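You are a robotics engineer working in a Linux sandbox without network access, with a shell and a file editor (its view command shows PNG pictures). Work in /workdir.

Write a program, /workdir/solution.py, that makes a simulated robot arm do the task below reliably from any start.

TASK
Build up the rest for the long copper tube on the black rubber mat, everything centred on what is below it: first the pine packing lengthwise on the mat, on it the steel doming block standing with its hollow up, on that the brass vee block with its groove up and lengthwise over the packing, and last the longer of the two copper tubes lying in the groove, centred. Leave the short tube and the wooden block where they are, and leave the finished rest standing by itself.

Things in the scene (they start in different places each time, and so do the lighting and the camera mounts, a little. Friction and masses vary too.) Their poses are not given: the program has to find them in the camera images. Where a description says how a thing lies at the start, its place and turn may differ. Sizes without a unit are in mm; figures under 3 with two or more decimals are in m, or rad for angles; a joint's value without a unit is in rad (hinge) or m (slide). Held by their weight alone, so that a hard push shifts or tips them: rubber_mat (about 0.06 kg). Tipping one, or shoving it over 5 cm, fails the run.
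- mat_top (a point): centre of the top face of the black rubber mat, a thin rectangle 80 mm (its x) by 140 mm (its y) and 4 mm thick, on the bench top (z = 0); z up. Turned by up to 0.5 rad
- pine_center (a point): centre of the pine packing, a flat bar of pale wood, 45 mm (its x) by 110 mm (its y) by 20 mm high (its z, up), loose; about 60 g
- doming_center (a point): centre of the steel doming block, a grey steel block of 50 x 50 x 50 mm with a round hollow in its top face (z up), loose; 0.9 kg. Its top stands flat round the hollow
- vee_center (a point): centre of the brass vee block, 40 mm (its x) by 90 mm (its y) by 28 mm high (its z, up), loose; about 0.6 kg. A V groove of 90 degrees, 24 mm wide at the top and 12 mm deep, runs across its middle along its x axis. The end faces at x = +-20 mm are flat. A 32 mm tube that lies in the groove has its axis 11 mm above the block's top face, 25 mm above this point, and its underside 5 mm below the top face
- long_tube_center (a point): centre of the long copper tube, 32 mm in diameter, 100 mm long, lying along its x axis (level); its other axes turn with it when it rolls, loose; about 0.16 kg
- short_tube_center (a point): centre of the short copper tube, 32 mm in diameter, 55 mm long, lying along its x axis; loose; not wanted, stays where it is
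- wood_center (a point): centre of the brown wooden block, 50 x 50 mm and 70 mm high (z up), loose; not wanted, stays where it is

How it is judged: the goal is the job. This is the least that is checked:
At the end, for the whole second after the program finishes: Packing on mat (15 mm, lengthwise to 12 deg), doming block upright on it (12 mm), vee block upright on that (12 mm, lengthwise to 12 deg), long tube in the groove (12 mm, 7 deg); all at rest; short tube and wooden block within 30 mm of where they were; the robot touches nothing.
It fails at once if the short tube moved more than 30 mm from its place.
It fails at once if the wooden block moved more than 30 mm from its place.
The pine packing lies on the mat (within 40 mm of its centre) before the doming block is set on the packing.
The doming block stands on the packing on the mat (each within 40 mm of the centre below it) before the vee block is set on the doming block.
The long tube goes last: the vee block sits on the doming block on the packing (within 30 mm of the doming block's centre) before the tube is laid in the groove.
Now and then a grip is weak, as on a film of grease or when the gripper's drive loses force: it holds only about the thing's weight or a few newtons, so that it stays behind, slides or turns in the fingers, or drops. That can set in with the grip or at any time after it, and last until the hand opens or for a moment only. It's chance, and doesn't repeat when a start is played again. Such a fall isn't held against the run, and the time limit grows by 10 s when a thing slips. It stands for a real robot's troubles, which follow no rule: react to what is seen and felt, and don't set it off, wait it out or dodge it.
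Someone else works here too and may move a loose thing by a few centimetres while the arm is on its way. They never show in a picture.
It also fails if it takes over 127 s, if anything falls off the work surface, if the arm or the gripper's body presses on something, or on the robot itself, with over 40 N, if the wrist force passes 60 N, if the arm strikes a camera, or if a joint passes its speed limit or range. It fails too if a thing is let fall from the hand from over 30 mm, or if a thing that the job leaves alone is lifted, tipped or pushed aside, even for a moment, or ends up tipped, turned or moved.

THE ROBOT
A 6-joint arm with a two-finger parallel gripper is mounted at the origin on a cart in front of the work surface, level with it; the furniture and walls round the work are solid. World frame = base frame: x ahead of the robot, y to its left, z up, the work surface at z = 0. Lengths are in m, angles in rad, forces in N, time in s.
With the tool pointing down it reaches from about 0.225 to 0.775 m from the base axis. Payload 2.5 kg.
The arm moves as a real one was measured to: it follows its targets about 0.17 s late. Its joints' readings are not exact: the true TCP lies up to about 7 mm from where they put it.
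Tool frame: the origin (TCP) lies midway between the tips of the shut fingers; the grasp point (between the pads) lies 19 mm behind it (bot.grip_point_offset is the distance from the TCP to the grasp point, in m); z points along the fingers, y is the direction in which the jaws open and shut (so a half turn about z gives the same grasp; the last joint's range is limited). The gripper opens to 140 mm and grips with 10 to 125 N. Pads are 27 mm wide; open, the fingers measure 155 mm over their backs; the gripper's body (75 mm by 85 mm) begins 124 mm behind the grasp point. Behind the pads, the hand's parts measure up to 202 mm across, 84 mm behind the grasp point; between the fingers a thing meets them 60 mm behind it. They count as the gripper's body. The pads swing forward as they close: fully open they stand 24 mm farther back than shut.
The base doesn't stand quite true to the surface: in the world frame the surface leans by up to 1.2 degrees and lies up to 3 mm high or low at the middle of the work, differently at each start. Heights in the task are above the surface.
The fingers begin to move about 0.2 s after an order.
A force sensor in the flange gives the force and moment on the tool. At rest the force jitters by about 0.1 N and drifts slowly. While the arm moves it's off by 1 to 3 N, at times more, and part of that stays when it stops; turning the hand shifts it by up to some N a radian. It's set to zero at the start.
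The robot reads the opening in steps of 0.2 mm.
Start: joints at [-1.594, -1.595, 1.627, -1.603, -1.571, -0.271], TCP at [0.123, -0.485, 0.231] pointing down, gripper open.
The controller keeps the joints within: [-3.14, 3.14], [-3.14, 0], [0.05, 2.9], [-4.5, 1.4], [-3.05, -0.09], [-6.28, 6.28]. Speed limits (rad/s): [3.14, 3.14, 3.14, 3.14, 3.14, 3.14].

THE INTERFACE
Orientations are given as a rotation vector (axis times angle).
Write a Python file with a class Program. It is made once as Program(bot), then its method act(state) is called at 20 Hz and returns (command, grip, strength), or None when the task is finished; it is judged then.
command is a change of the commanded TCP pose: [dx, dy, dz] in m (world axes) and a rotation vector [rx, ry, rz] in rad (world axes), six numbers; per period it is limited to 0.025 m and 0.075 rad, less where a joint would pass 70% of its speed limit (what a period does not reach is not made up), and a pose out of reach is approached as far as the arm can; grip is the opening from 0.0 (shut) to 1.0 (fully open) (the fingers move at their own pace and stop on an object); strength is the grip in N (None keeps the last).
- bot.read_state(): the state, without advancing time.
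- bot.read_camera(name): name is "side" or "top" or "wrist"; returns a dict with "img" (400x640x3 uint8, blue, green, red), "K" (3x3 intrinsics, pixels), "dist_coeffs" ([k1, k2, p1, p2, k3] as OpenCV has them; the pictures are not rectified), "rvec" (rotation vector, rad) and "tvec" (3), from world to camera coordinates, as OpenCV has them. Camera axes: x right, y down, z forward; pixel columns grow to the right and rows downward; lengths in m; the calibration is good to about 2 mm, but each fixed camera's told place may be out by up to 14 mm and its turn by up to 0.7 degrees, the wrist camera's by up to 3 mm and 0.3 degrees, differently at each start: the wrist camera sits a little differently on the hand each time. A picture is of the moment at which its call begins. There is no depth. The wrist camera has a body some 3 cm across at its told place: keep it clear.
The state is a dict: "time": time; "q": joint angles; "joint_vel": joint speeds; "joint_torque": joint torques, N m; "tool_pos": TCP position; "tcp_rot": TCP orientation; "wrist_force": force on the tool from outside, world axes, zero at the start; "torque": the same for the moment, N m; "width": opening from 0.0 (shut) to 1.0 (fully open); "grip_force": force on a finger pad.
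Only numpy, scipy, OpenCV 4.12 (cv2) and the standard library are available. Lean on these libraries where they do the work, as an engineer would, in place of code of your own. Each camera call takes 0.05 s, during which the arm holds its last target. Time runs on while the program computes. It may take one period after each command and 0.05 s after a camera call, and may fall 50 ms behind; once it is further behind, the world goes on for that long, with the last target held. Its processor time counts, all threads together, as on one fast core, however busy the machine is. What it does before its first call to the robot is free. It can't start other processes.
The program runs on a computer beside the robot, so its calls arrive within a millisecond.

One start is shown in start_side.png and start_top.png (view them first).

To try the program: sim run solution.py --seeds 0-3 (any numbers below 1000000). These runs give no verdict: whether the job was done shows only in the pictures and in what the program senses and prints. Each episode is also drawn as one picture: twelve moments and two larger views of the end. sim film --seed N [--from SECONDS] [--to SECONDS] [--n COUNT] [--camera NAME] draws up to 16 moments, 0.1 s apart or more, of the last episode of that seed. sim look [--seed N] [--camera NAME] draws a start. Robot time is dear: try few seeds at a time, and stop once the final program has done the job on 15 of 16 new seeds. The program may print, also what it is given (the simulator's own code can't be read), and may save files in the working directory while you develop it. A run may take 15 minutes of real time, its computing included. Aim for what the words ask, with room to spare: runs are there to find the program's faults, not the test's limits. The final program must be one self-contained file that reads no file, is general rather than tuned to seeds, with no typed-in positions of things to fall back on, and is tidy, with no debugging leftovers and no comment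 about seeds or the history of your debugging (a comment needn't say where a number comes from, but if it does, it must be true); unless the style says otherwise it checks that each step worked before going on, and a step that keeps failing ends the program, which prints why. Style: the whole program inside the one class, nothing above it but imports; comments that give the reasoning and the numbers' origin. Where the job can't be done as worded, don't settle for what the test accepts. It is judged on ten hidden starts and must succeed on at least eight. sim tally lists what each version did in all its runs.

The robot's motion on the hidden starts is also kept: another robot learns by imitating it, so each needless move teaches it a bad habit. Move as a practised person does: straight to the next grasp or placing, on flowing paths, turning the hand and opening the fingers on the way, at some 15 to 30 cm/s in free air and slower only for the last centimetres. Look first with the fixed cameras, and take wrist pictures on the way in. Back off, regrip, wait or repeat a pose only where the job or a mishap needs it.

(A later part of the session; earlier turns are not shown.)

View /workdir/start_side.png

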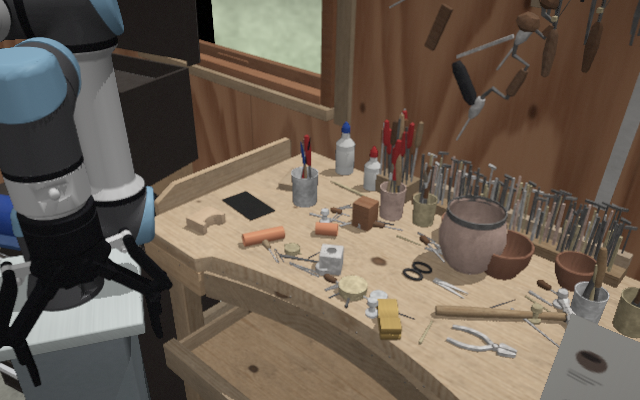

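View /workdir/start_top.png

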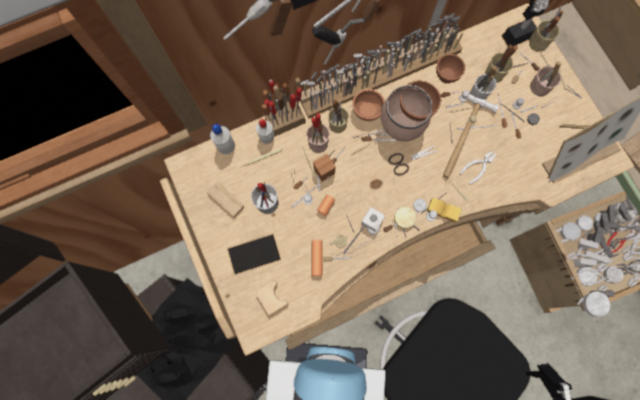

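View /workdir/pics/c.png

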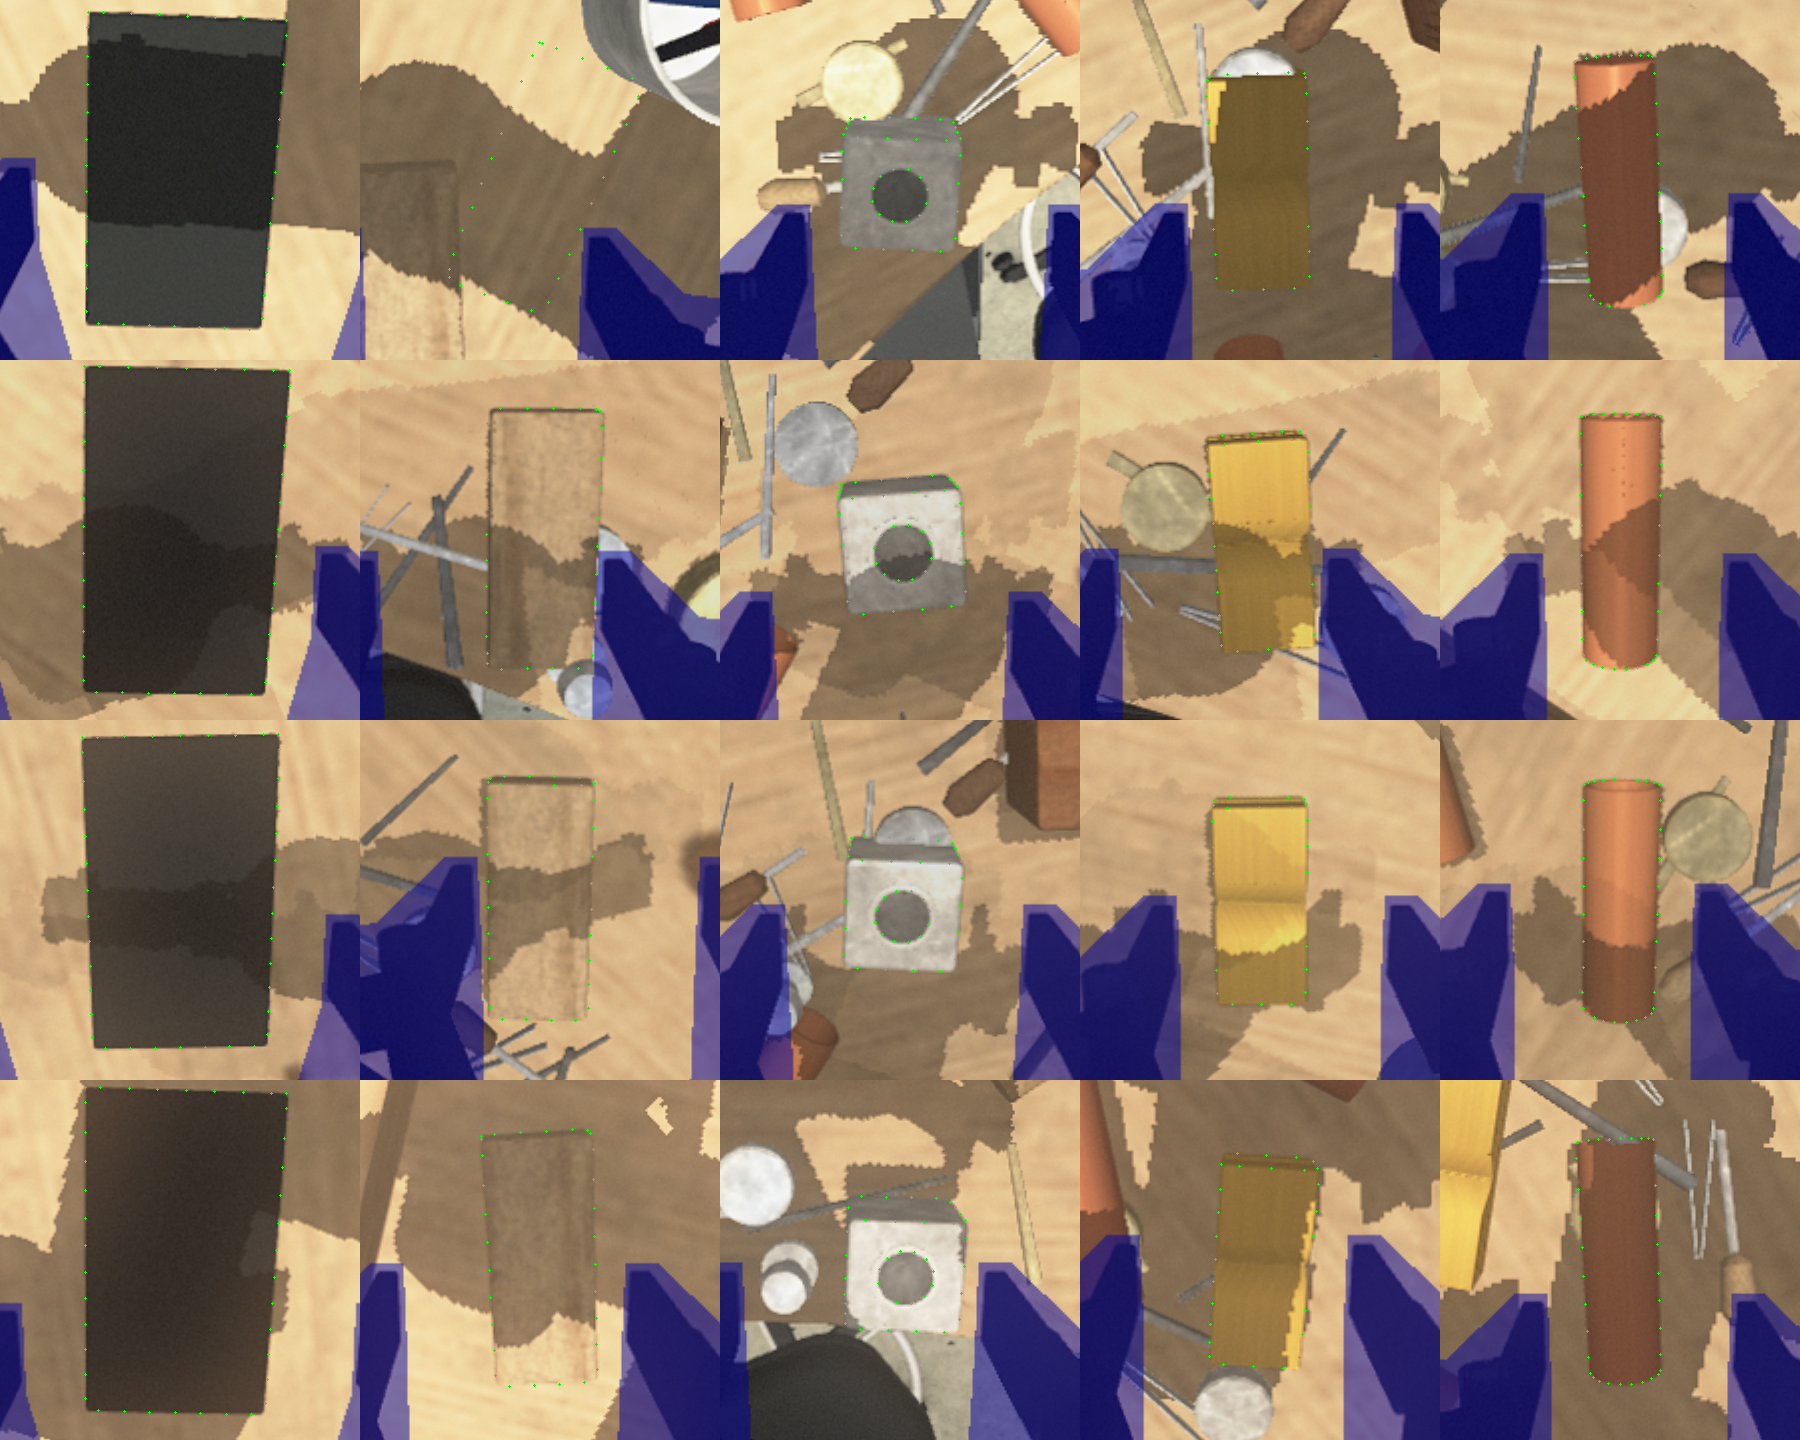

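```bash
cd /workdir; cat > dev/tbias.py <<'E'
exec(open('dev/tfit.py').read().split("if __name__")[0])
D={}
for s in (3,4,9,14):
    top,o,log,sl=pickle.load(open(f'data/fly{s}.pkl','rb')); p=mk(); d=pickle.load(open(f'data/s{s}.pkl','rb')); p.bot.st=d['state']; p.bot.c=d; p.calibrate_wrist()
    for k,n in NM.items():
        g=np.array([o[k][1],o[k][2],p.SIZE[n][2]/2,o[k][3]]); V=[]
        for _,st,c in [l for l in log if l[0]==k][-7:]:
            p.bot.st=st; p.bot.c={'wrist':c}; v=p.picture('wrist')
            sc,q=p.search(v,n,g,.06,g[3]+np.arange(-3,4)*.12,.002); V.append((v,q))
        D[s,n]=V
S0=dict(Program.SIZE)
for n in NM.values():
  for hr in ((.0115,.012,.0125) if 'dom' in n else (.012,)):
    for ins in (-.0005,0,.0005,.001,.0015):
        p.SIZE=dict(S0); p.SIZE[n]=(S0[n][0]-ins,S0[n][1]-ins,S0[n][2]); p.HOLLOW_RADIUS=hr; o=[]
        for s in (3,4,9,14):
            r=[(v.place[2],p.fit(v,n,q,np.array([.01,.01,.03,.2]))) for v,q in D[s,n]]
            r=np.array([(z,f.pose[2]-S0[n][2]/2,f.matched) for z,f in r if f and f.matched>.9])
            o.append((np.polyfit(r[:,0],r[:,1],1)[0]*100,r[-1,1]*1e3))
        print(n,hr,ins,np.round(o,1).T.tolist())
E
OMP_NUM_THREADS=1 python3 dev/tbias.py
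cat > dev/ttall.py <<'E'
exec(open('dev/tfit.py').read().split("if __name__")[0])
ims=[]
for s in range(12):
    d=pickle.load(open(f'data/s{s}.pkl','rb')); p=mk(); p.bot.st=d['state']; p.bot.c=d; v=p.picture('top')
    col,free,org=p.plan_view(v,[.58,0,.03],(.38,.56),.004)
    L,a,b=cv2.split(col); m=((b<-.045)|(a>.1)|(L<-.9)).astype(np.uint8); o=''
    for n in p.SIZE:
        sc,q=p.search(v,n,[.52,0,p.SIZE[n][2]/2],(.24,.46) if 'wood' not in n else (.28,.46),np.arange(0,np.pi-.01,np.pi/24),.003); o+=f' {n} {sc:.2f} {q[:2].round(2)}'
        p.hide(v,n,q)
    print(s,o)
    free=p.plan_view(v,[.58,0,.03],(.38,.56),.004)[1]
    m=m*free.astype(np.uint8)
    m=cv2.morphologyEx(m,cv2.MORPH_CLOSE,np.ones((3,3)))
    t=cv2.morphologyEx(m,cv2.MORPH_OPEN,cv2.getStructuringElement(cv2.MORPH_ELLIPSE,(13,13)))
    im=np.dstack([np.clip(180+L*150,0,255)]*3).astype(np.uint8); im[m>0,0]=255; im[t>0]=(0,0,255)
    ims.append(cv2.resize(im.transpose(1,0,2)[::-1,::-1],None,fx=2,fy=2))
cv2.imwrite('pics/c.png',np.vstack([np.hstack(ims[i:i+3]) for i in range(0,12,3)]))
E
python3 dev/ttall.py
```

View /workdir/pics/c.png

```text
mat 0.012 -0.0005 [[-2.0, -1.5, -1.7, -1.6], [-4.4, 4.0, -1.0, -3.7]]
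mat 0.012 0 [[-1.5, -1.1, -1.2, -1.2], [-3.2, 5.2, 0.3, -2.4]]
mat 0.012 0.0005 [[-1.1, -0.7, -0.7, -0.7], [-1.9, 6.5, 1.5, -1.2]]
mat 0.012 0.001 [[-0.6, -0.3, -0.3, -0.3], [-0.6, 7.6, 2.8, 0.1]]
mat 0.012 0.0015 [[-0.2, 0.1, 0.2, 0.1], [0.6, 8.9, 4.1, 1.3]]
packing 0.012 -0.0005 [[0.5, 1.0, 2.3, 0.6], [-2.0, 4.7, -1.1, -2.7]]
packing 0.012 0 [[1.3, 1.7, -1.5, 1.5], [-0.3, 6.2, 0.9, -0.8]]
packing 0.012 0.0005 [[1.7, 2.6, 0.6, 2.1], [1.3, 6.9, 1.8, 0.7]]
packing 0.012 0.001 [[2.2, 3.2, 2.6, 3.8], [2.6, 8.2, 3.8, 1.0]]
packing 0.012 0.0015 [[2.1, 4.7, 3.6, 2.0], [4.2, 12.8, 5.9, 3.2]]
doming block 0.0115 -0.0005 [[-2.9, -3.4, -3.9, -0.4], [-10.7, -4.0, -8.3, -4.1]]
doming block 0.0115 0 [[-2.3, -2.4, -3.0, 0.4], [-7.8, -1.4, -5.7, -1.8]]
doming block 0.0115 0.0005 [[-1.5, -1.4, -2.2, 1.2], [-5.3, 1.2, -2.9, 0.9]]
doming block 0.0115 0.001 [[-0.7, -0.5, -1.4, 2.1], [-2.7, 3.8, -0.1, 3.5]]
doming block 0.0115 0.0015 [[0.2, 0.5, -0.5, 2.9], [-0.2, 6.4, 2.6, 6.0]]
doming block 0.012 -0.0005 [[-3.6, -3.7, -4.6, -1.7], [-11.0, -3.8, -8.4, -4.0]]
doming block 0.012 0 [[-2.6, -2.7, -3.7, -0.7], [-8.7, -1.4, -5.7, -1.6]]
doming block 0.012 0.0005 [[-1.9, -1.8, -3.0, 0.2], [-6.4, 1.1, -3.1, 0.8]]
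doming block 0.012 0.001 [[-0.9, -0.8, -2.1, 0.9], [-4.1, 3.6, -0.5, 3.4]]
doming block 0.012 0.0015 [[0.1, 0.0, -1.2, 1.9], [-2.0, 6.0, 1.9, 5.6]]
doming block 0.0125 -0.0005 [[-3.6, -3.9, -5.3, -2.5], [-12.8, -4.5, -9.1, -4.5]]
doming block 0.0125 0 [[-2.7, -3.1, -4.4, -1.5], [-10.5, -2.1, -6.5, -2.2]]
doming block 0.0125 0.0005 [[-1.8, -2.2, -3.5, -0.6], [-8.2, 0.2, -4.0, 0.1]]
doming block 0.0125 0.001 [[-0.8, -1.4, -2.6, 0.4], [-5.4, 2.5, -1.4, 2.5]]
doming block 0.0125 0.0015 [[0.0, -0.5, -1.6, 1.7], [-3.1, 4.9, 1.2, 4.7]]
vee block 0.012 -0.0005 [[-2.1, -1.7, -1.0, -1.9], [-3.2, 2.5, -3.8, -1.4]]
vee block 0.012 0 [[-1.6, -1.4, -0.3, -1.0], [-0.8, 4.6, -2.0, 0.6]]
vee block 0.012 0.0005 [[-1.4, 0.2, 0.2, -0.2], [1.0, 6.0, 0.2, 3.4]]
vee block 0.012 0.001 [[-0.9, 0.6, 1.0, -0.2], [2.9, 8.2, 2.1, 5.5]]
vee block 0.012 0.0015 [[-1.8, 1.6, 1.6, 0.8], [5.7, 9.4, 3.8, 6.8]]
long tube 0.012 -0.0005 [[-0.2, -1.0, -0.6, -1.5], [-3.0, 3.9, -0.5, -1.9]]
long tube 0.012 0 [[0.4, -0.4, 0.0, -0.8], [-1.2, 5.6, 1.3, -0.0]]
long tube 0.012 0.0005 [[1.0, 0.3, 0.6, -0.2], [0.5, 7.3, 3.1, 1.9]]
long tube 0.012 0.001 [[1.6, 0.9, 1.3, 0.6], [2.3, 8.9, 4.7, 3.6]]
long tube 0.012 0.0015 [[2.3, 1.5, 1.9, 1.1], [3.8, 10.4, 6.3, 5.4]]
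0  mat 0.90 [0.44 0.15] packing 0.66 [ 0.55 -0.02] doming block 0.92 [ 0.54 -0.19] vee block 0.91 [0.6 0.4] long tube 0.91 [ 0.68 -0.14] short tube 0.97 [0.62 0.07] wooden block 0.81 [0.74 0.03]
1  mat 0.89 [0.38 0.23] packing 0.69 [0.67 0.03] doming block 0.95 [ 0.43 -0.06] vee block 0.88 [ 0.64 -0.25] long tube 0.92 [0.55 0.35] short tube 0.98 [0.55 0.04] wooden block 0.74 [ 0.78 -0.01]
2  mat 0.91 [0.46 0.23] packing 0.75 [0.65 0.01] doming block 0.96 [0.51 0.06] vee block 0.82 [ 0.59 -0.09] long tube 0.90 [0.56 0.39] short tube 0.89 [0.71 0.14] wooden block 0.81 [0.73 0.04]
3  mat 0.89 [0.47 0.15] packing 0.73 [0.57 0.33] doming block 0.95 [ 0.45 -0.04] vee block 0.86 [0.66 0.03] long tube 0.91 [ 0.56 -0.09] short tube 0.97 [0.55 0.02] wooden block 0.81 [ 0.76 -0.03]
4  mat 0.89 [0.45 0.15] packing 0.66 [ 0.59 -0.21] doming block 0.90 [0.65 0.01] vee block 0.89 [ 0.51 -0.04] long tube 0.87 [0.48 0.32] short tube 0.96 [0.57 0.06] wooden block 0.81 [0.66 0.12]
5  mat 0.89 [0.48 0.25] packing 0.69 [ 0.61 -0.21] doming block 0.95 [ 0.43 -0.07] vee block 0.91 [0.6  0.33] long tube 0.85 [ 0.63 -0.03] short tube 0.98 [0.55 0.05] wooden block 0.76 [ 0.77 -0.01]
6  mat 0.88 [0.45 0.14] packing 0.67 [ 0.53 -0.06] doming block 0.93 [0.58 0.33] vee block 0.82 [ 0.64 -0.22] long tube 0.76 [0.7  0.06] short tube 0.86 [0.58 0.04] wooden block 0.79 [ 0.8  -0.03]
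7  mat 0.91 [0.43 0.26] packing 0.58 [0.59 0.37] doming block 0.93 [ 0.55 -0.15] vee block 0.89 [0.45 0.08] long tube 0.89 [ 0.6  -0.34] short tube 0.97 [0.6  0.03] wooden block 0.81 [ 0.74 -0.02]
8  mat 0.90 [0.46 0.27] packing 0.73 [ 0.65 -0.29] doming block 0.94 [0.55 0.36] vee block 0.90 [ 0.57 -0.06] long tube 0.89 [0.43 0.05] short tube 0.96 [0.58 0.04] wooden block 0.75 [ 0.71 -0.04]
9  mat 0.90 [0.41 0.23] packing 0.69 [ 0.62 -0.07] doming block 0.91 [0.69 0.06] vee block 0.87 [0.62 0.36] long tube 0.86 [0.51 0.04] short tube 0.95 [0.59 0.09] wooden block 0.76 [0.78 0.  ]
10  mat 0.87 [0.45 0.13] packing 0.73 [ 0.58 -0.21] doming block 0.95 [ 0.43 -0.06] vee block 0.89 [0.56 0.38] long tube 0.91 [ 0.61 -0.09] short tube 0.96 [0.52 0.01] wooden block 0.76 [0.69 0.01]
11  mat 0.89 [0.41 0.24] packing 0.65 [ 0.63 -0.08] doming block 0.95 [0.42 0.04] vee block 0.89 [0.59 0.37] long tube 0.91 [ 0.66 -0.22] short tube 0.96 [0.54 0.03] wooden block 0.80 [0.71 0.01]
```

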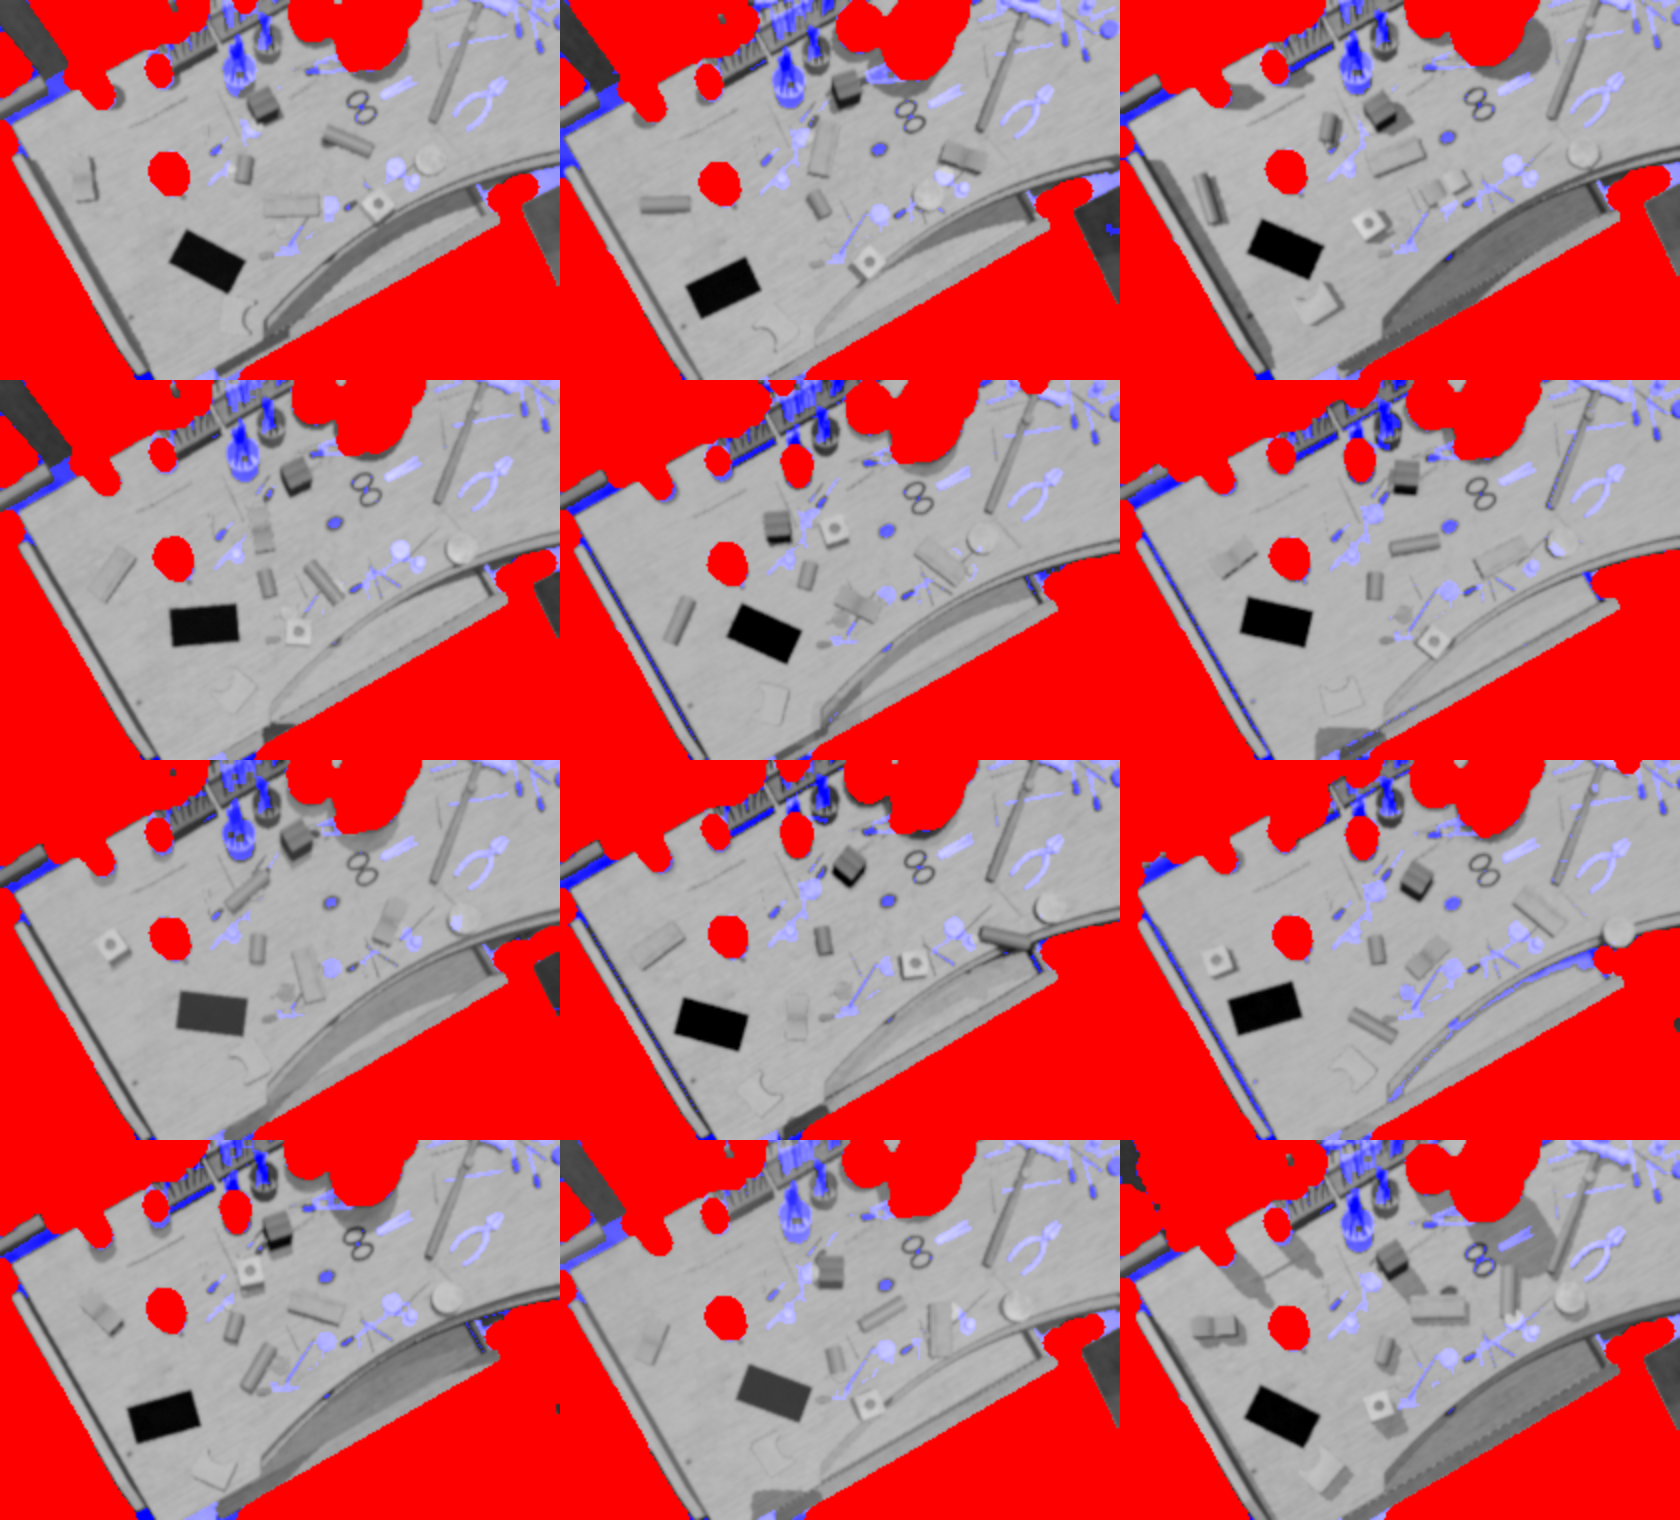

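```bash
cd /workdir; cat > dev/part_head.py <<'E'
from collections import deque
from types import SimpleNamespace

import cv2
import numpy as np
from scipy.optimize import least_squares
from scipy.spatial.transform import Rotation


class Program:
    """Stacks packing, doming block, vee block and long tube on the mat.

    The top camera gives a rough map (to some 25 mm). The wrist camera refines each pose on the
    way in by fitting the thing's known edges, watches the thing in the fingers, and checks it
    after release. The hand always points down, so a pose is (x, y, z, yaw); a thing's pose is
    that of its centre, with the yaw along its length. Each step is a generator of commands.
    """

    class Mishap(Exception):
        """A step did not work; the thing has to be found and taken again."""

    # Length, width and height from the task. The jaws always close across the width.
    SIZE = {
        "mat": (0.140, 0.080, 0.004),
        "packing": (0.110, 0.045, 0.020),
        "doming block": (0.050, 0.050, 0.050),
        "vee block": (0.090, 0.040, 0.028),
        "long tube": (0.100, 0.032, 0.032),
        "short tube": (0.055, 0.032, 0.032),
        "wooden block": (0.050, 0.050, 0.070),
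    }
    STACK = ("mat", "packing", "doming block", "vee block", "long tube")
    # Height of a thing's centre over the centre of its support, and its turn against it.
    SEAT = {"packing": (0.012, 0.0), "doming block": (0.035, 0.0),
            "vee block": (0.039, 0.0), "long tube": (0.025, np.pi / 2)}
    # How far the fingertips reach below a thing's centre, and the grip in N. The tips stay at
    # least 5 mm off whatever is beside the thing's seat: for the tube that is the vee block's
    # top, 11 mm below its axis.
    GRASP = {"packing": (0.005, 30), "doming block": (0.010, 60),
             "vee block": (0.008, 50), "long tube": (0.006, 35)}
    # Measured in wrist pictures: the hollow's radius, and how much smaller than its size a
    # thing looks (rounded edges; for the mat, the bright bench bleeding over it).
    HOLLOW_RADIUS = 0.0118
    SHRINK = {"mat": 0.0012, "doming block": 0.0013, "vee block": 0.0005}
    # The least search score that counts as a find; true finds score well above.
    MIN_SCORE = {"packing": 0.3}

    FULL_OPENING = 0.140
    PLAY = 0.030          # opening beyond a thing's width on the way in
    SPEED = 0.27          # free-air speed
    ACCELERATION = 0.6
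    TURN_LENGTH = 0.28    # a radian of yaw takes as long as this much travel: about 1 rad/s
    CORNER = 0.05         # lifting, travel and descent overlap by this much
    CLEAR_HEIGHT = 0.085  # over the wooden block (70 mm) and the bench's rail (about 60 mm)
    TALL_HEIGHT = 0.21    # the tools standing in the cups, measured in side pictures
    ATTEMPTS = 4

    def __init__(self, bot):
        cv2.setNumThreads(1)
        self.bot = bot
        self.script = self.job()
        self.state = None
        self.mount_error = np.zeros(3)
        self.things = {}
        self.in_hand = None
        self.opening, self.strength = self.FULL_OPENING, None
        self.climb = 0.0
        self.periods = 0
        self.forces = deque(maxlen=10)

    def act(self, state):
        self.state = state
        self.forces.append(state["wrist_force"][2])
        return next(self.script, None)
E
cat > dev/part_do.py <<'E'

    # -------------------------------------------------------------------- the job

    def job(self):
        self.target = self.hand_pose(self.state)
        self.sent = self.target.copy()
        try:
            self.survey()
        except self.Mishap as mishap:
            print(f"Stopped: {mishap}.")
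            return
        self.clock = self.bot.read_state()["time"]
        for support, name in zip(self.STACK, self.STACK[1:]):
            for _ in range(self.ATTEMPTS):
                try:
                    if self.things[name].lost:
                        yield from self.find_again(name, support)
                    yield from self.pick(name, support)
                    yield from self.place(name, support)
                    yield from self.release(name, support)
                    break
                except self.Mishap as mishap:
                    print(f"{self.state['time']:.1f} s: {mishap}.")
                    self.in_hand = None
            else:
                print(f"Stopped: the {name} is not in place after {self.ATTEMPTS} attempts.")
                return
        yield from self.rise(self.top_of("long tube") + 0.05)
        print("The rest is built.")

    def pick(self, name, support):
        """Goes to the thing, following it with the wrist camera, and closes on it."""
        thing = self.things[name]
        depth, strength = self.GRASP[name]
        width = self.SIZE[name][1]
        self.opening = width + self.PLAY
        route = self.plan_pick(name, support)

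        def aim():
            goal = thing.pose - [0, 0, depth + self.pad_retreat(width), 0]
            goal[3] = self.nearest_yaw(name, goal[3], route.end[3])
            sure = not thing.doubted and self.state["time"] - thing.seen < 0.6
            return goal, self.top_of(name) + 0.015, sure

        try:
            touched = yield from self.fly(route, aim, lambda view: self.track(view, name))
        except self.Mishap:
            thing.lost = True
            raise self.Mishap(f"the {name} is not where it was")
        if touched and self.target[2] > aim()[0][2] + 0.006:
            thing.lost = True
            raise self.Mishap(f"the fingers met something above the {name}")

        self.opening, self.strength = 0.0, strength
        yield from self.wait(1.0, until=lambda: self.state["grip_force"] > 0.5 * strength)
        # Closing centres the thing between the pads and squares it to them.
        hand = self.hand_pose(self.state)
        along = (thing.pose - hand)[:2] @ [np.cos(hand[3]), np.sin(hand[3])]
        self.in_hand = np.array([along, 0, thing.pose[2] - hand[2], 0, 0])
        thing.lost = True
        self.check_grip(name)

    def place(self, name, support):
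        """Carries the thing to its seat and lowers it until the support bears it."""
        below = self.things[support]
        route = self.plan_place(name, support, self.target)

        def aim():
            seat = self.seat(name, support)
            yaw = self.nearest_yaw(name, seat[3] - self.in_hand[3], route.end[3])
            goal = np.r_[seat[:3] - self.to_world([0, 0, 0, yaw], self.in_hand[:3]), yaw]
            return goal, goal[2] + 0.018, below.seen > 0 and not below.doubted

        def look(view):
            self.track_held(view, name)
            self.hide(view, name, self.held_pose(view.hand))
            self.track(view, support, partly_hidden=True)

        touched = yield from self.fly(route, aim, look, carrying=name)
        if not touched:
            print(f"{self.state['time']:.1f} s: felt no support under the {name}.")

    def release(self, name, support):
        """Lets go and checks, as the hand starts up, that the thing sits in its seat."""
        thing = self.things[name]
        self.forget(name, self.held_pose(self.hand_pose(self.state))[:4])
        self.in_hand = None
        width = self.SIZE[name][1]
        self.opening = width + self.PLAY
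        yield from self.wait(1.0, until=lambda: self.state["width"] * self.FULL_OPENING > width + 0.006)
        yield from self.rise(self.top_of(name) + 0.05, look=lambda view: self.track(view, name),
                             until=lambda: thing.sightings >= 2)
        if not thing.sightings or thing.doubted:
            thing.lost = True
            raise self.Mishap(f"the {name} is not seen on the {support}")
        error = thing.pose - self.seat(name, support)
        askew = abs(self.wrap(error[3], self.symmetry(name)))
        # About half of what the task allows.
        if np.hypot(*error[:2]) > 0.006 or askew > 0.08 or abs(error[2]) > 0.008:
            raise self.Mishap(f"the {name} sits {1000 * np.hypot(*error[:2]):.0f} mm and "
                              f"{np.degrees(askew):.0f} degrees off on the {support}")

    def check_grip(self, name):
        gap = self.state["width"] * self.FULL_OPENING
        if abs(gap - self.SIZE[name][1]) > 0.006:
            raise self.Mishap(f"the {name} is not in the fingers")

    def find_again(self, name, support):
        """Looks round with the wrist camera for a thing that fell or is not where it was."""
        thing = self.things[name]
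        self.opening = self.SIZE[name][1] + self.PLAY
        yield from self.rise(max(self.target[2], 0.16))
        yield from self.wait(0.3)
        view = self.picture("wrist")
        centre = [*self.target[:2], self.SIZE[name][2] / 2]
        score, guess = self.search(view, name, centre, 0.15, np.arange(0, self.symmetry(name), np.pi / 24), 0.003)
        if score < self.MIN_SCORE.get(name, 0.5):
            raise self.Mishap(f"the {name} is not to be seen")
        self.forget(name, guess)

    # ------------------------------------------------------------- what is where

    def survey(self):
        """Maps the things and the tall clutter with the top camera, before the arm is in the way."""
        view = self.picture("top")
        self.calibrate_wrist()
        # Each find is masked, so that the long tube is not taken for the short one as well.
        for name, size in self.SIZE.items():
            yaws = np.arange(0, self.symmetry(name), np.pi / 24)
            # The part of the bench within the arm's reach (0.775 m), and a little beyond.
            score, pose = self.search(view, name, [0.54, 0, size[2] / 2], (0.27, 0.47), yaws, 0.003)
            if score > self.MIN_SCORE.get(name, 0.5):
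                self.forget(name, pose)
                self.things[name].mapped = pose
                self.hide(view, name, pose)
            elif name in self.STACK:
                raise self.Mishap(f"the top camera does not show the {name}")
        # The bench's edge is hard to see, but between the things there is surely bench.
        self.bench = cv2.convexHull(np.float32([thing.pose[:2] for thing in self.things.values()]))

        # Any other patch 50 mm across that is not bench-coloured is taken for a cup, pot or bottle.
        self.map_step = 0.004
        colour, free, self.map_origin = self.plan_view(view, [0.55, 0, 0.03], (0.45, 0.6), self.map_step)
        light, red, yellow = cv2.split(colour)
        other = np.uint8(((yellow < -0.045) | (red > 0.1) | ((light < -0.3) & (yellow < 0.01))) & (free > 0))
        other = cv2.morphologyEx(other, cv2.MORPH_CLOSE, np.ones((3, 3)))
        other = cv2.morphologyEx(other, cv2.MORPH_OPEN, cv2.getStructuringElement(cv2.MORPH_ELLIPSE, (13, 13)))
        # What has no 60 mm of bench between it and the robot is floor.
        wood = (abs(yellow) < 0.045) & (abs(red) < 0.05) & (light > -0.3)
        other[np.cumsum(wood, axis=1) * self.map_step < 0.06] = 0
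        self.room = cv2.distanceTransform(1 - other, cv2.DIST_L2, 5) * self.map_step
        self.map_shift = np.zeros(2)

    def forget(self, name, pose):
        """Starts a thing's estimate afresh from a rough pose."""
        thing = self.things.setdefault(name, SimpleNamespace(mapped=None))
        thing.pose, thing.information = np.array(pose), np.zeros((4, 4))
        thing.sightings, thing.seen, thing.doubted, thing.lost = 0, 0.0, False, False

    def track(self, view, name, partly_hidden=False):
        """Improves a thing's pose from a wrist picture; searches round about if it has been moved."""
        thing = self.things[name]
        u, v = self.project(view, thing.pose[:3])
        if not (40 < u < 600 and 25 < v < 350) or np.hypot(*(thing.pose - view.hand)[:2]) > 0.22:
            return
        spread = np.array([0.01, 0.01, 0.008, 0.2])
        best = self.fit(view, name, thing.pose, spread)
        if not best or best.matched < 0.85 or not thing.sightings:
            score, guess = self.search(view, name, thing.pose, 0.06, thing.pose[3] + np.arange(-4, 5) * 0.12, 0.002)
            other = score > self.MIN_SCORE.get(name, 0.5) and self.fit(view, name, guess, spread)
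            enough = 0.3 if partly_hidden and not thing.sightings else 0.7
            if other and other.in_sight > enough and other.matched > max(0.75, best.matched if best else 0):
                best = other
        if not best or best.in_sight < (0.3 if partly_hidden else 0.6):
            return
        if best.matched < 0.7:
            thing.doubted = best.in_sight > 0.6 and best.matched < 0.55 or thing.doubted
            return
        change = best.pose - thing.pose
        if thing.sightings and np.hypot(*change[:2]) > 0.007:
            if best.in_sight < 0.6:
                return
            thing.information[:] = 0
        # Older pictures fade: the arm's own error differs from place to place.
        thing.information = 0.6 * thing.information + best.information
        thing.pose = thing.pose + np.linalg.solve(thing.information, best.information @ change)
        thing.sightings += 1
        thing.seen, thing.doubted = self.state["time"], False
        if thing.mapped is not None and name in ("packing", "mat"):
            self.shift_map(thing)

    def shift_map(self, thing):
        """The top camera errs much the same everywhere, so a first close look corrects the whole map."""
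        self.map_shift = np.clip((thing.pose - thing.mapped)[:2], -0.025, 0.025)
        thing.mapped = None
        for other in self.things.values():
            if other.mapped is not None and not other.sightings:
                other.pose = other.mapped + [*self.map_shift, 0, 0]

    def track_held(self, view, name):
        """Follows the thing in the fingers, in case it slides or tilts there."""
        best = self.fit(view, name, self.held_pose(view.hand), np.array([0.004, 0.002, 0.006, 0.05, 0.1]))
        if best and best.matched > 0.7:
            offset = self.to_world([0, 0, 0, -view.hand[3]], best.pose[:3] - view.hand[:3])
            seen = np.r_[offset, best.pose[3] - view.hand[3], best.pose[4]]
            self.in_hand += 0.4 * (seen - self.in_hand)

    def held_pose(self, hand):
        return np.r_[self.to_world(hand, self.in_hand[:3]), hand[3] + self.in_hand[3], self.in_hand[4]]

    def seat(self, name, support):
        return self.things[support].pose + [0, 0, *self.SEAT[name]]

    def top_of(self, name):
        return self.things[name].pose[2] + self.SIZE[name][2] / 2

    def symmetry(self, name):
        return np.pi / 2 if self.SIZE[name][0] == self.SIZE[name][1] else np.pi

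    def nearest_yaw(self, name, yaw, near):
        return near + self.wrap(yaw - near, self.symmetry(name))

    # --------------------------------------------------------------------- routes

    def plan_pick(self, name, support):
        """Of the equivalent grasps, takes the one that makes fetching and carrying cheapest together."""
        goal = self.things[name].pose - [0, 0, self.GRASP[name][0], 0]
        height = max(self.CLEAR_HEIGHT + 0.03, self.top_of(support) + 0.02, self.top_of(name) + 0.04)
        routes = [self.plan(self.target, end, height, name, False) for end in self.turns(name, goal, self.target)]
        return min(routes, key=lambda route: route.cost + self.plan_place(name, support, route.end).cost)

    def plan_place(self, name, support, start):
        depth = self.GRASP[name][0]
        goal = self.seat(name, support) - [0, 0, depth, 0]
        height = max(self.CLEAR_HEIGHT + self.SIZE[name][2] / 2 - depth, goal[2] + 0.03)
        return min((self.plan(start, end, height, name, True) for end in self.turns(name, goal, start)),
                   key=lambda route: route.cost)

    def turns(self, name, goal, start):
        """The goal with each equivalent yaw up to a half turn from the start's."""
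        yaws = self.nearest_yaw(name, goal[3], start[3]) + np.arange(-2, 3) * self.symmetry(name)
        # The last joint is near zero with the camera facing outward, and its range is 6.28.
        outward = np.arctan2(goal[1], goal[0])
        return [np.r_[goal[:3], yaw] for yaw in yaws if abs(yaw - start[3]) <= np.pi and abs(yaw - outward) < 5]

    def plan(self, start, end, height, name, carrying):
        """The cheapest of a fan of arcs; over the top of the tall clutter only if none gets round it."""
        chord = (end - start)[:2]
        distance = np.linalg.norm(chord)
        sideways = np.array([-chord[1], chord[0], 0, 0]) / max(distance, 0.1)
        routes = []
        for bow, level in [(b, height) for b in (0, 0.03, -0.03, 0.06, -0.06, 0.1, -0.1)] + [(0, self.TALL_HEIGHT + 0.04)]:
            length = max(np.hypot(distance, 2.2 * bow), self.TURN_LENGTH * abs(end[3] - start[3]), 1e-4)
            route = SimpleNamespace(start=start.copy(), end=end, bow=bow * sideways, height=level, length=length)
            route.cost = length + 2 * level + 0.3 * abs(bow)
            if routes and route.cost > min(r.cost for r in routes):
                continue
            route.cost += self.hazard(route, name, carrying)
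            routes.append(route)
        return min(routes, key=lambda route: route.cost)

    @staticmethod
    def along(route, share):
        share = np.asarray(share)[..., None]
        return route.start + share * (route.end - route.start) + np.sin(np.pi * share) * route.bow

    def hazard(self, route, name, carrying):
        """The cost, in metres of detour, of coming near things on a route."""
        length, width, _ = self.SIZE[name]
        poses = self.along(route, np.linspace(0, 1, 25))
        poses[1:-1, 2] = route.height
        # The hand as discs (x, y, height of the underside, radius), from the task's figures:
        # pads, links, knuckles, body and camera.
        gap = width + self.PLAY
        discs = [(0, side * y, z, r) for side in (1, -1) for y, z, r in
                 ((gap / 2, 0, 0.014), (gap / 2 + 0.015, 0.06, 0.018), (0.045 + 0.27 * gap, 0.09, 0.02))]
        discs += [(0, 0, 0.14, 0.055), (0.083, -0.009, 0.195, 0.025)]
        hand_parts = len(discs)
        if carrying:
            discs += [(side * (length - width) / 2, 0, -0.015, 0.65 * width) for side in (1, -1)]
        x, y, z, radius = np.transpose(discs)
        places = (poses[:, :1] + 1j * poses[:, 1:2]) + np.exp(1j * poses[:, 3:]) * (x + 1j * y)
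        heights = poses[:, 2:3] + z

        cells = (np.dstack([places.real, places.imag]) - self.map_origin - self.map_shift) / self.map_step
        room = cv2.remap(self.room, np.float32(cells), None, cv2.INTER_LINEAR, borderMode=cv2.BORDER_REPLICATE)
        crowding = np.maximum(0.025 - np.maximum(room - radius, heights - self.TALL_HEIGHT), 0).max(1) / 0.025
        cost = 0.6 * crowding.max() ** 2 + 3 * np.mean(crowding ** 2)

        for other, thing in self.things.items():
            if other == name or other == "mat":
                continue
            local = (places - complex(*thing.pose[:2])) * np.exp(-1j * thing.pose[3])
            half = np.array(self.SIZE[other]) / 2
            room = np.hypot(np.maximum(abs(local.real) - half[0], 0), np.maximum(abs(local.imag) - half[1], 0)) - radius
            if not carrying:
                clearance = np.maximum(room, heights - self.top_of(other))[-1, :hand_parts].min()
                cost += 0.6 * (max(0.012 - clearance, 0) / 0.012) ** 2
            elif other not in self.STACK:
                # As anyone would, keep a load from passing over what has to be left alone.
                cost += 0.5 * np.mean(room[:, hand_parts:].min(1) < 0)
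        if carrying:
            inside = [cv2.pointPolygonTest(self.bench, tuple(p - self.map_shift), True) for p in poses[::3, :2]]
            cost += 8 * np.mean(np.maximum(np.negative(inside) - 0.005, 0))
        return cost

    # --------------------------------------------------------------------- motion

    def period(self, look=None):
        """Begins a control period, with a wrist picture every fourth. Returns the time to move for.

        The target stands still while a picture is taken; that time is shared between the commands
        before and after it, so that the arm keeps its pace.
        """
        self.periods += 1
        if look and self.periods % 4 == 0:
            look(self.picture("wrist"))
        now = self.bot.read_state()["time"] + (0.025 if look and self.periods % 4 == 3 else 0)
        elapsed, self.clock = np.clip(now - self.clock, 0.025, 0.085), now
        return elapsed

    def command(self):
        """The step towards the target, kept inside the controller's limits so that none of it is lost."""
        step = self.target - self.sent
        step /= max(1, np.linalg.norm(step[:3]) / 0.0249, abs(step[3]) / 0.0749)
        self.sent += step
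        return [*step[:3], 0, 0, step[3]], self.opening / self.FULL_OPENING, self.strength

    def pace(self, gap, velocity, dt, top_speed):
        """The next velocity for closing a gap as fast as the acceleration allows, without overshoot."""
        distance = np.linalg.norm(gap)
        kick = self.ACCELERATION * dt
        speed = min(top_speed, np.sqrt(kick ** 2 / 4 + 2 * self.ACCELERATION * distance) - kick / 2, distance / dt)
        change = gap * speed / max(distance, 1e-9) - velocity
        # Braking may be twice as hard, as a goal can come nearer while under way.
        limit = kick * (2 if np.dot(change, velocity) < 0 else 1)
        return velocity + change * min(1, limit / max(np.linalg.norm(change), 1e-9))

    def wait(self, seconds, until=lambda: False):
        deadline = self.state["time"] + seconds
        self.climb = 0.0
        while self.state["time"] < deadline and not until():
            self.period()
            yield self.command()

    def rise(self, height, look=None, until=lambda: False):
        """Goes straight up. If `until` ends it early, the next move takes over at the same speed."""
        while abs(height - self.target[2]) > 0.0005 and not until():
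            dt = self.period(look)
            self.climb = self.pace(height - self.target[2], self.climb, dt, 0.2)
            self.target[2] += self.climb * dt
            yield self.command()

    def fly(self, route, aim, look, carrying=None):
        """Up, across and down in one sweep, to a goal that `look` keeps correcting.

        `aim` gives the goal, the height of a gate above it, and whether the goal is trusted. The
        hand passes the gate only when over a trusted goal. Returns whether it ended in a touch.
        """
        weights = np.array([1, 1, 0, self.TURN_LENGTH])
        progress, speed, shift, drift = 0.0, 0.0, np.zeros(4), np.zeros(4)
        waited, lowering = 0.0, False
        while True:
            # No pictures in the last millimetres: their pauses would blur the feel of the touch.
            dt = self.period(None if lowering and self.target[2] - aim()[0][2] < 0.008 else look)
            if carrying:
                self.check_grip(carrying)
            goal, gate, sure = aim()
            z = self.target[2]
            if progress > 0 or z > route.height - self.CORNER or route.length < 0.004:
                speed = self.pace(route.length - progress, speed, dt, self.SPEED)
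                progress = min(progress + speed * dt, route.length)
            share = progress / route.length
            correction = (goal - route.end) * weights - shift
            astray = np.linalg.norm(correction * [1, 1, 0, 0.3])
            # Below the gate only small corrections are made; for a large one the hand comes up first.
            may_shift = astray < 0.006 or z > gate - 0.003
            drift = self.pace(correction * may_shift, drift, dt, 0.1)
            shift += drift * dt
            self.target = self.along(route, share) + min(1, 2 * share) * shift / [1, 1, 1, self.TURN_LENGTH]

            left = route.length - progress
            lowering = left + astray < 0.008 and sure
            if lowering:
                # Slowing down in proportion to the height left; a load creeps the last 3 mm and on.
                above = z - goal[2]
                top_speed = 0.012 + 3.5 * max(above - 0.003, 0) if carrying else 0.03 + 3.5 * above
                self.climb = self.pace(-above - (0.012 if carrying else 0), self.climb, dt, min(top_speed, 0.2))
            elif left < self.CORNER:
                self.climb = self.pace(gate - z, self.climb, dt, 0.2)
            else:
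                # From a high start the hand sinks all along the way.
                level = route.height + max(route.start[2] - route.height, 0) * (1 - share)
                self.climb = self.pace(level - z, self.climb, dt, 0.2)
            self.target[2] = z + self.climb * dt

            # The force reading wanders by a few N, so a touch is a rise over the last half second.
            if lowering and self.forces[-1] - min(self.forces) > (3 if self.climb > -0.03 else 6):
                self.target[2], self.climb = self.state["tool_pos"][2], 0.0
                return True
            if lowering and self.target[2] - goal[2] < (-0.0115 if carrying else 0.0005):
                return False
            waited += dt * (left < 0.001 and not lowering)
            if waited > 2.0:
                raise self.Mishap("no clear view of the goal")
            yield self.command()
E
python3 - <<'E'
s=open('/workdir/dev/part_see.py').read()
s=s.replace("""        points = self.corners(name)
        pixels = self.project(view, self.to_world(pose, points))
""","""        points = self.corners(name)
        points[:, :2] -= np.sign(points[:, :2]) * self.SHRINK.get(name, 0) / 2
        pixels = self.project(view, self.to_world(pose, points))
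""")
s=s.replace("""        matched = abs(result.fun[:-len(pose)]) < 1.2
        return SimpleNamespace(pose=pose, information=result.jac.T @ result.jac,
                               in_sight=visible.mean(), matched=matched.sum() / visible.sum())
""","""        hit = good.copy()
        hit[good] = abs(result.fun[:-len(pose)]) < 1.2
        # Ends, sides and hollow are judged apart: a bar pushed along its length still matches its sides.
        reach = abs(start + end).max(0)
        at_end, at_side = (abs(start + end)[:, k] > 0.99 * reach[k] for k in (0, 1))
        groups = [g & visible for g in (at_end, ~at_end & (at_side | outer), ~at_end & ~at_side & ~outer)]
        return SimpleNamespace(pose=pose, information=result.jac.T @ result.jac, in_sight=visible.mean(),
                               matched=min(hit[g].mean() for g in groups + [visible] if g.sum() >= 3))
""")
open('/workdir/dev/part_see.py','w').write(s)
E
cat > dev/wrap.py <<'E'

import pickle as _pk
_Base=Program
class Program(_Base):
    def __init__(s,bot):
        super().__init__(bot); s.L=dict(steps=[],pics=[],fits=[],ev=[])
    def ev(s,*a):
        t=f"{s.state['time']:.2f} "+' '.join(str(np.round(x*1e3,1).tolist()) if isinstance(x,np.ndarray) else str(x) for x in a); s.L['ev'].append(t)
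    def act(s,st):
        try: r=super().act(st)
        except Exception:
            s.dump(); raise
        s.L['steps'].append((st,s.target.copy(),s.opening,None if s.in_hand is None else s.in_hand.copy()))
        if r is None: s.dump()
        return r
    def dump(s):
        for k in range(0,len(s.L['pics']),70): _pk.dump(s.L['pics'][k:k+70],open(f'/workdir/data/run_pics{k//70}.pkl','wb'))
        s.L['pics']=None; s.L['room']=getattr(s,'room',None); s.L['mount']=s.mount_error
        _pk.dump(s.L,open('/workdir/data/run_log.pkl','wb'))
    def picture(s,c):
        v=super().picture(c); v.time=s.state['time']; v.n=len(s.L['pics']); s.L['pics'].append(v); return v
    def fit(s,v,n,g,sp,*a):
        r=super().fit(v,n,g,sp,*a); s.L['fits'].append((v.n,v.time,n,np.array(g),r)); return r
    def fly(s,route,aim,look,carrying=None):
        s.ev('fly',carrying,route.start,route.end,'bow',route.bow[:2],f'h {route.height:.3f} len {route.length:.2f} cost {route.cost:.2f}')
        r=yield from super().fly(route,aim,look,carrying)
        s.ev('  end touch',r,'hand-goal',(s.hand_pose(s.state)-aim()[0])[:3],'goal',aim()[0],'inhand',s.in_hand if carrying else '')
        return r
    def release(s,n,sup):
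        try: yield from super().release(n,sup)
        finally:
            e=s.things[n].pose-s.seat(n,sup); e[3]=s.wrap(e[3],s.symmetry(n)); s.ev('  SEATED',n,e)
E
cat > dev/go.sh <<'E'
#!/bin/bash
# runs the program with logging, one seed at a time
cd /workdir
(cat solution.py; cat dev/wrap.py; [ -n "$EXTRA" ] && cat $EXTRA) > dev/logged.py
for s in "$@"; do
  rm -f data/run_*; sim run dev/logged.py --seeds $s | grep -v '^1 run\|printed:'
  rm -rf data/r$s; mkdir -p data/r$s; mv data/run_* data/r$s/ 2>/dev/null
  python3 - <<P
import pickle,os,numpy as np
if os.path.exists('data/r$s/run_log.pkl'):
    L=pickle.load(open('data/r$s/run_log.pkl','rb'))
    print('\n'.join('      '+e for e in L['ev'] if '${V:-}' or 'SEATED' in e))
P
done
E
chmod +x dev/go.sh
sed -i 's/free=np.ones(raw\["img"\].shape\[:2\], np.float32))/free=np.ones(raw["img"].shape[:2], np.uint8))/; s/return self.colour(img) - view.bench, cv2.remap(view.free, pixels, None, cv2.INTER_NEAREST)/return self.colour(img) - view.bench, np.float32(cv2.remap(view.free, pixels, None, cv2.INTER_NEAREST))/' dev/part_see.py
sed -i 's/s.L\[.pics.\]),70)/s.L["pics"]),50)/; s/k:k+70/k:k+50/; s#k//70#k//50#' dev/wrap.py
cat dev/part_head.py dev/part_do.py dev/part_see.py > solution.py; V=1 dev/go.sh 0; df -h /workdir | tail -1
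```

```text
seed 0: ran (27.19 s, 0.59 s of it while the program computed)
  peaks (forces smoothed over 0.04 s; joint_speed as a share of its limit): {'wrist_N': 31.98, 'joint_speed': 0.5}
    The rest is built.
seed 0 drawn, picture: /workdir/pics/film_24_0.png
      0.00 fly None [122.6, -484.7, 231.2, -1323.0] [545.0, -25.5, 5.0, -1570.8] bow [-0.0, 0.0] h 0.115 len 0.62 cost 0.85
      3.84   end touch False hand-goal [-0.1, -0.1, 9.8] goal [547.2, -22.0, 7.0, -1522.9] inhand 
      4.19 fly packing [547.2, -22.0, 7.0, -1522.9] [437.9, 148.6, 9.0, -2094.4] bow [-0.0, -0.0] h 0.090 len 0.20 cost 0.38
      6.64   end touch True hand-goal [0.0, -0.1, -0.3] goal [433.3, 146.2, 13.1, -2041.0] inhand [-0.2, 0.5, 6.1, -10.5, -0.5]
      7.39   SEATED packing [-0.2, 0.2, 0.1, 6.3]
      7.39 fly None [433.3, 146.2, 73.8, -2041.0] [542.1, -191.7, 15.0, -2487.1] bow [0.0, 0.0] h 0.115 len 0.35 cost 0.58
      9.54   end touch False hand-goal [0.1, 0.1, 10.0] goal [546.8, -194.5, 16.2, -2415.9] inhand 
      9.89 fly doming block [546.8, -194.5, 16.2, -2415.9] [433.6, 146.3, 44.3, -3616.0] bow [-0.0, -0.0] h 0.100 len 0.36 cost 0.56
      12.64   end touch True hand-goal [-0.4, -0.0, 1.3] goal [434.0, 143.1, 42.8, -3637.6] inhand [-0.1, 0.0, 11.3, 19.9, 13.1]
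      13.24   SEATED doming block [-0.6, -0.4, 0.8, -28.4]
      13.24 fly None [434.0, 143.1, 84.8, -3637.6] [601.6, 396.8, 6.0, -3010.7] bow [-25.0, 16.5] h 0.115 len 0.31 cost 0.55
      15.19   end touch False hand-goal [-0.0, -0.1, 9.9] goal [595.7, 396.3, 16.0, -2993.5] inhand 
      15.54 fly vee block [595.7, 396.3, 16.0, -2993.5] [433.5, 142.7, 85.8, -3646.1] bow [-25.3, 16.2] h 0.116 len 0.31 cost 0.66
      18.04   end touch True hand-goal [-0.4, 0.0, 1.5] goal [434.6, 142.9, 85.0, -3634.3] inhand [-0.0, 0.6, 7.7, -6.4, 8.1]
      18.79   SEATED vee block [-0.2, 0.3, 2.0, 8.7]
      18.79 fly None [434.6, 142.9, 150.6, -3634.3] [676.5, -138.2, 10.0, -1963.5] bow [0.0, 0.0] h 0.129 len 0.47 cost 0.73
      21.39   end touch False hand-goal [0.2, -0.1, 9.7] goal [678.5, -136.1, 15.2, -1943.2] inhand 
      21.74 fly long tube [678.5, -136.1, 15.2, -1943.2] [434.2, 142.7, 113.7, -2061.2] bow [-0.0, -0.0] h 0.144 len 0.37 cost 0.66
      24.94   end touch True hand-goal [0.1, 0.1, -1.4] goal [434.0, 143.4, 114.8, -2063.0] inhand [-0.5, 0.1, 4.6, -3.0, 1.1]
      25.59   SEATED long tube [0.1, -0.0, -0.8, 2.0]
/dev/vda        252G  2.5G   79G   4% /
```

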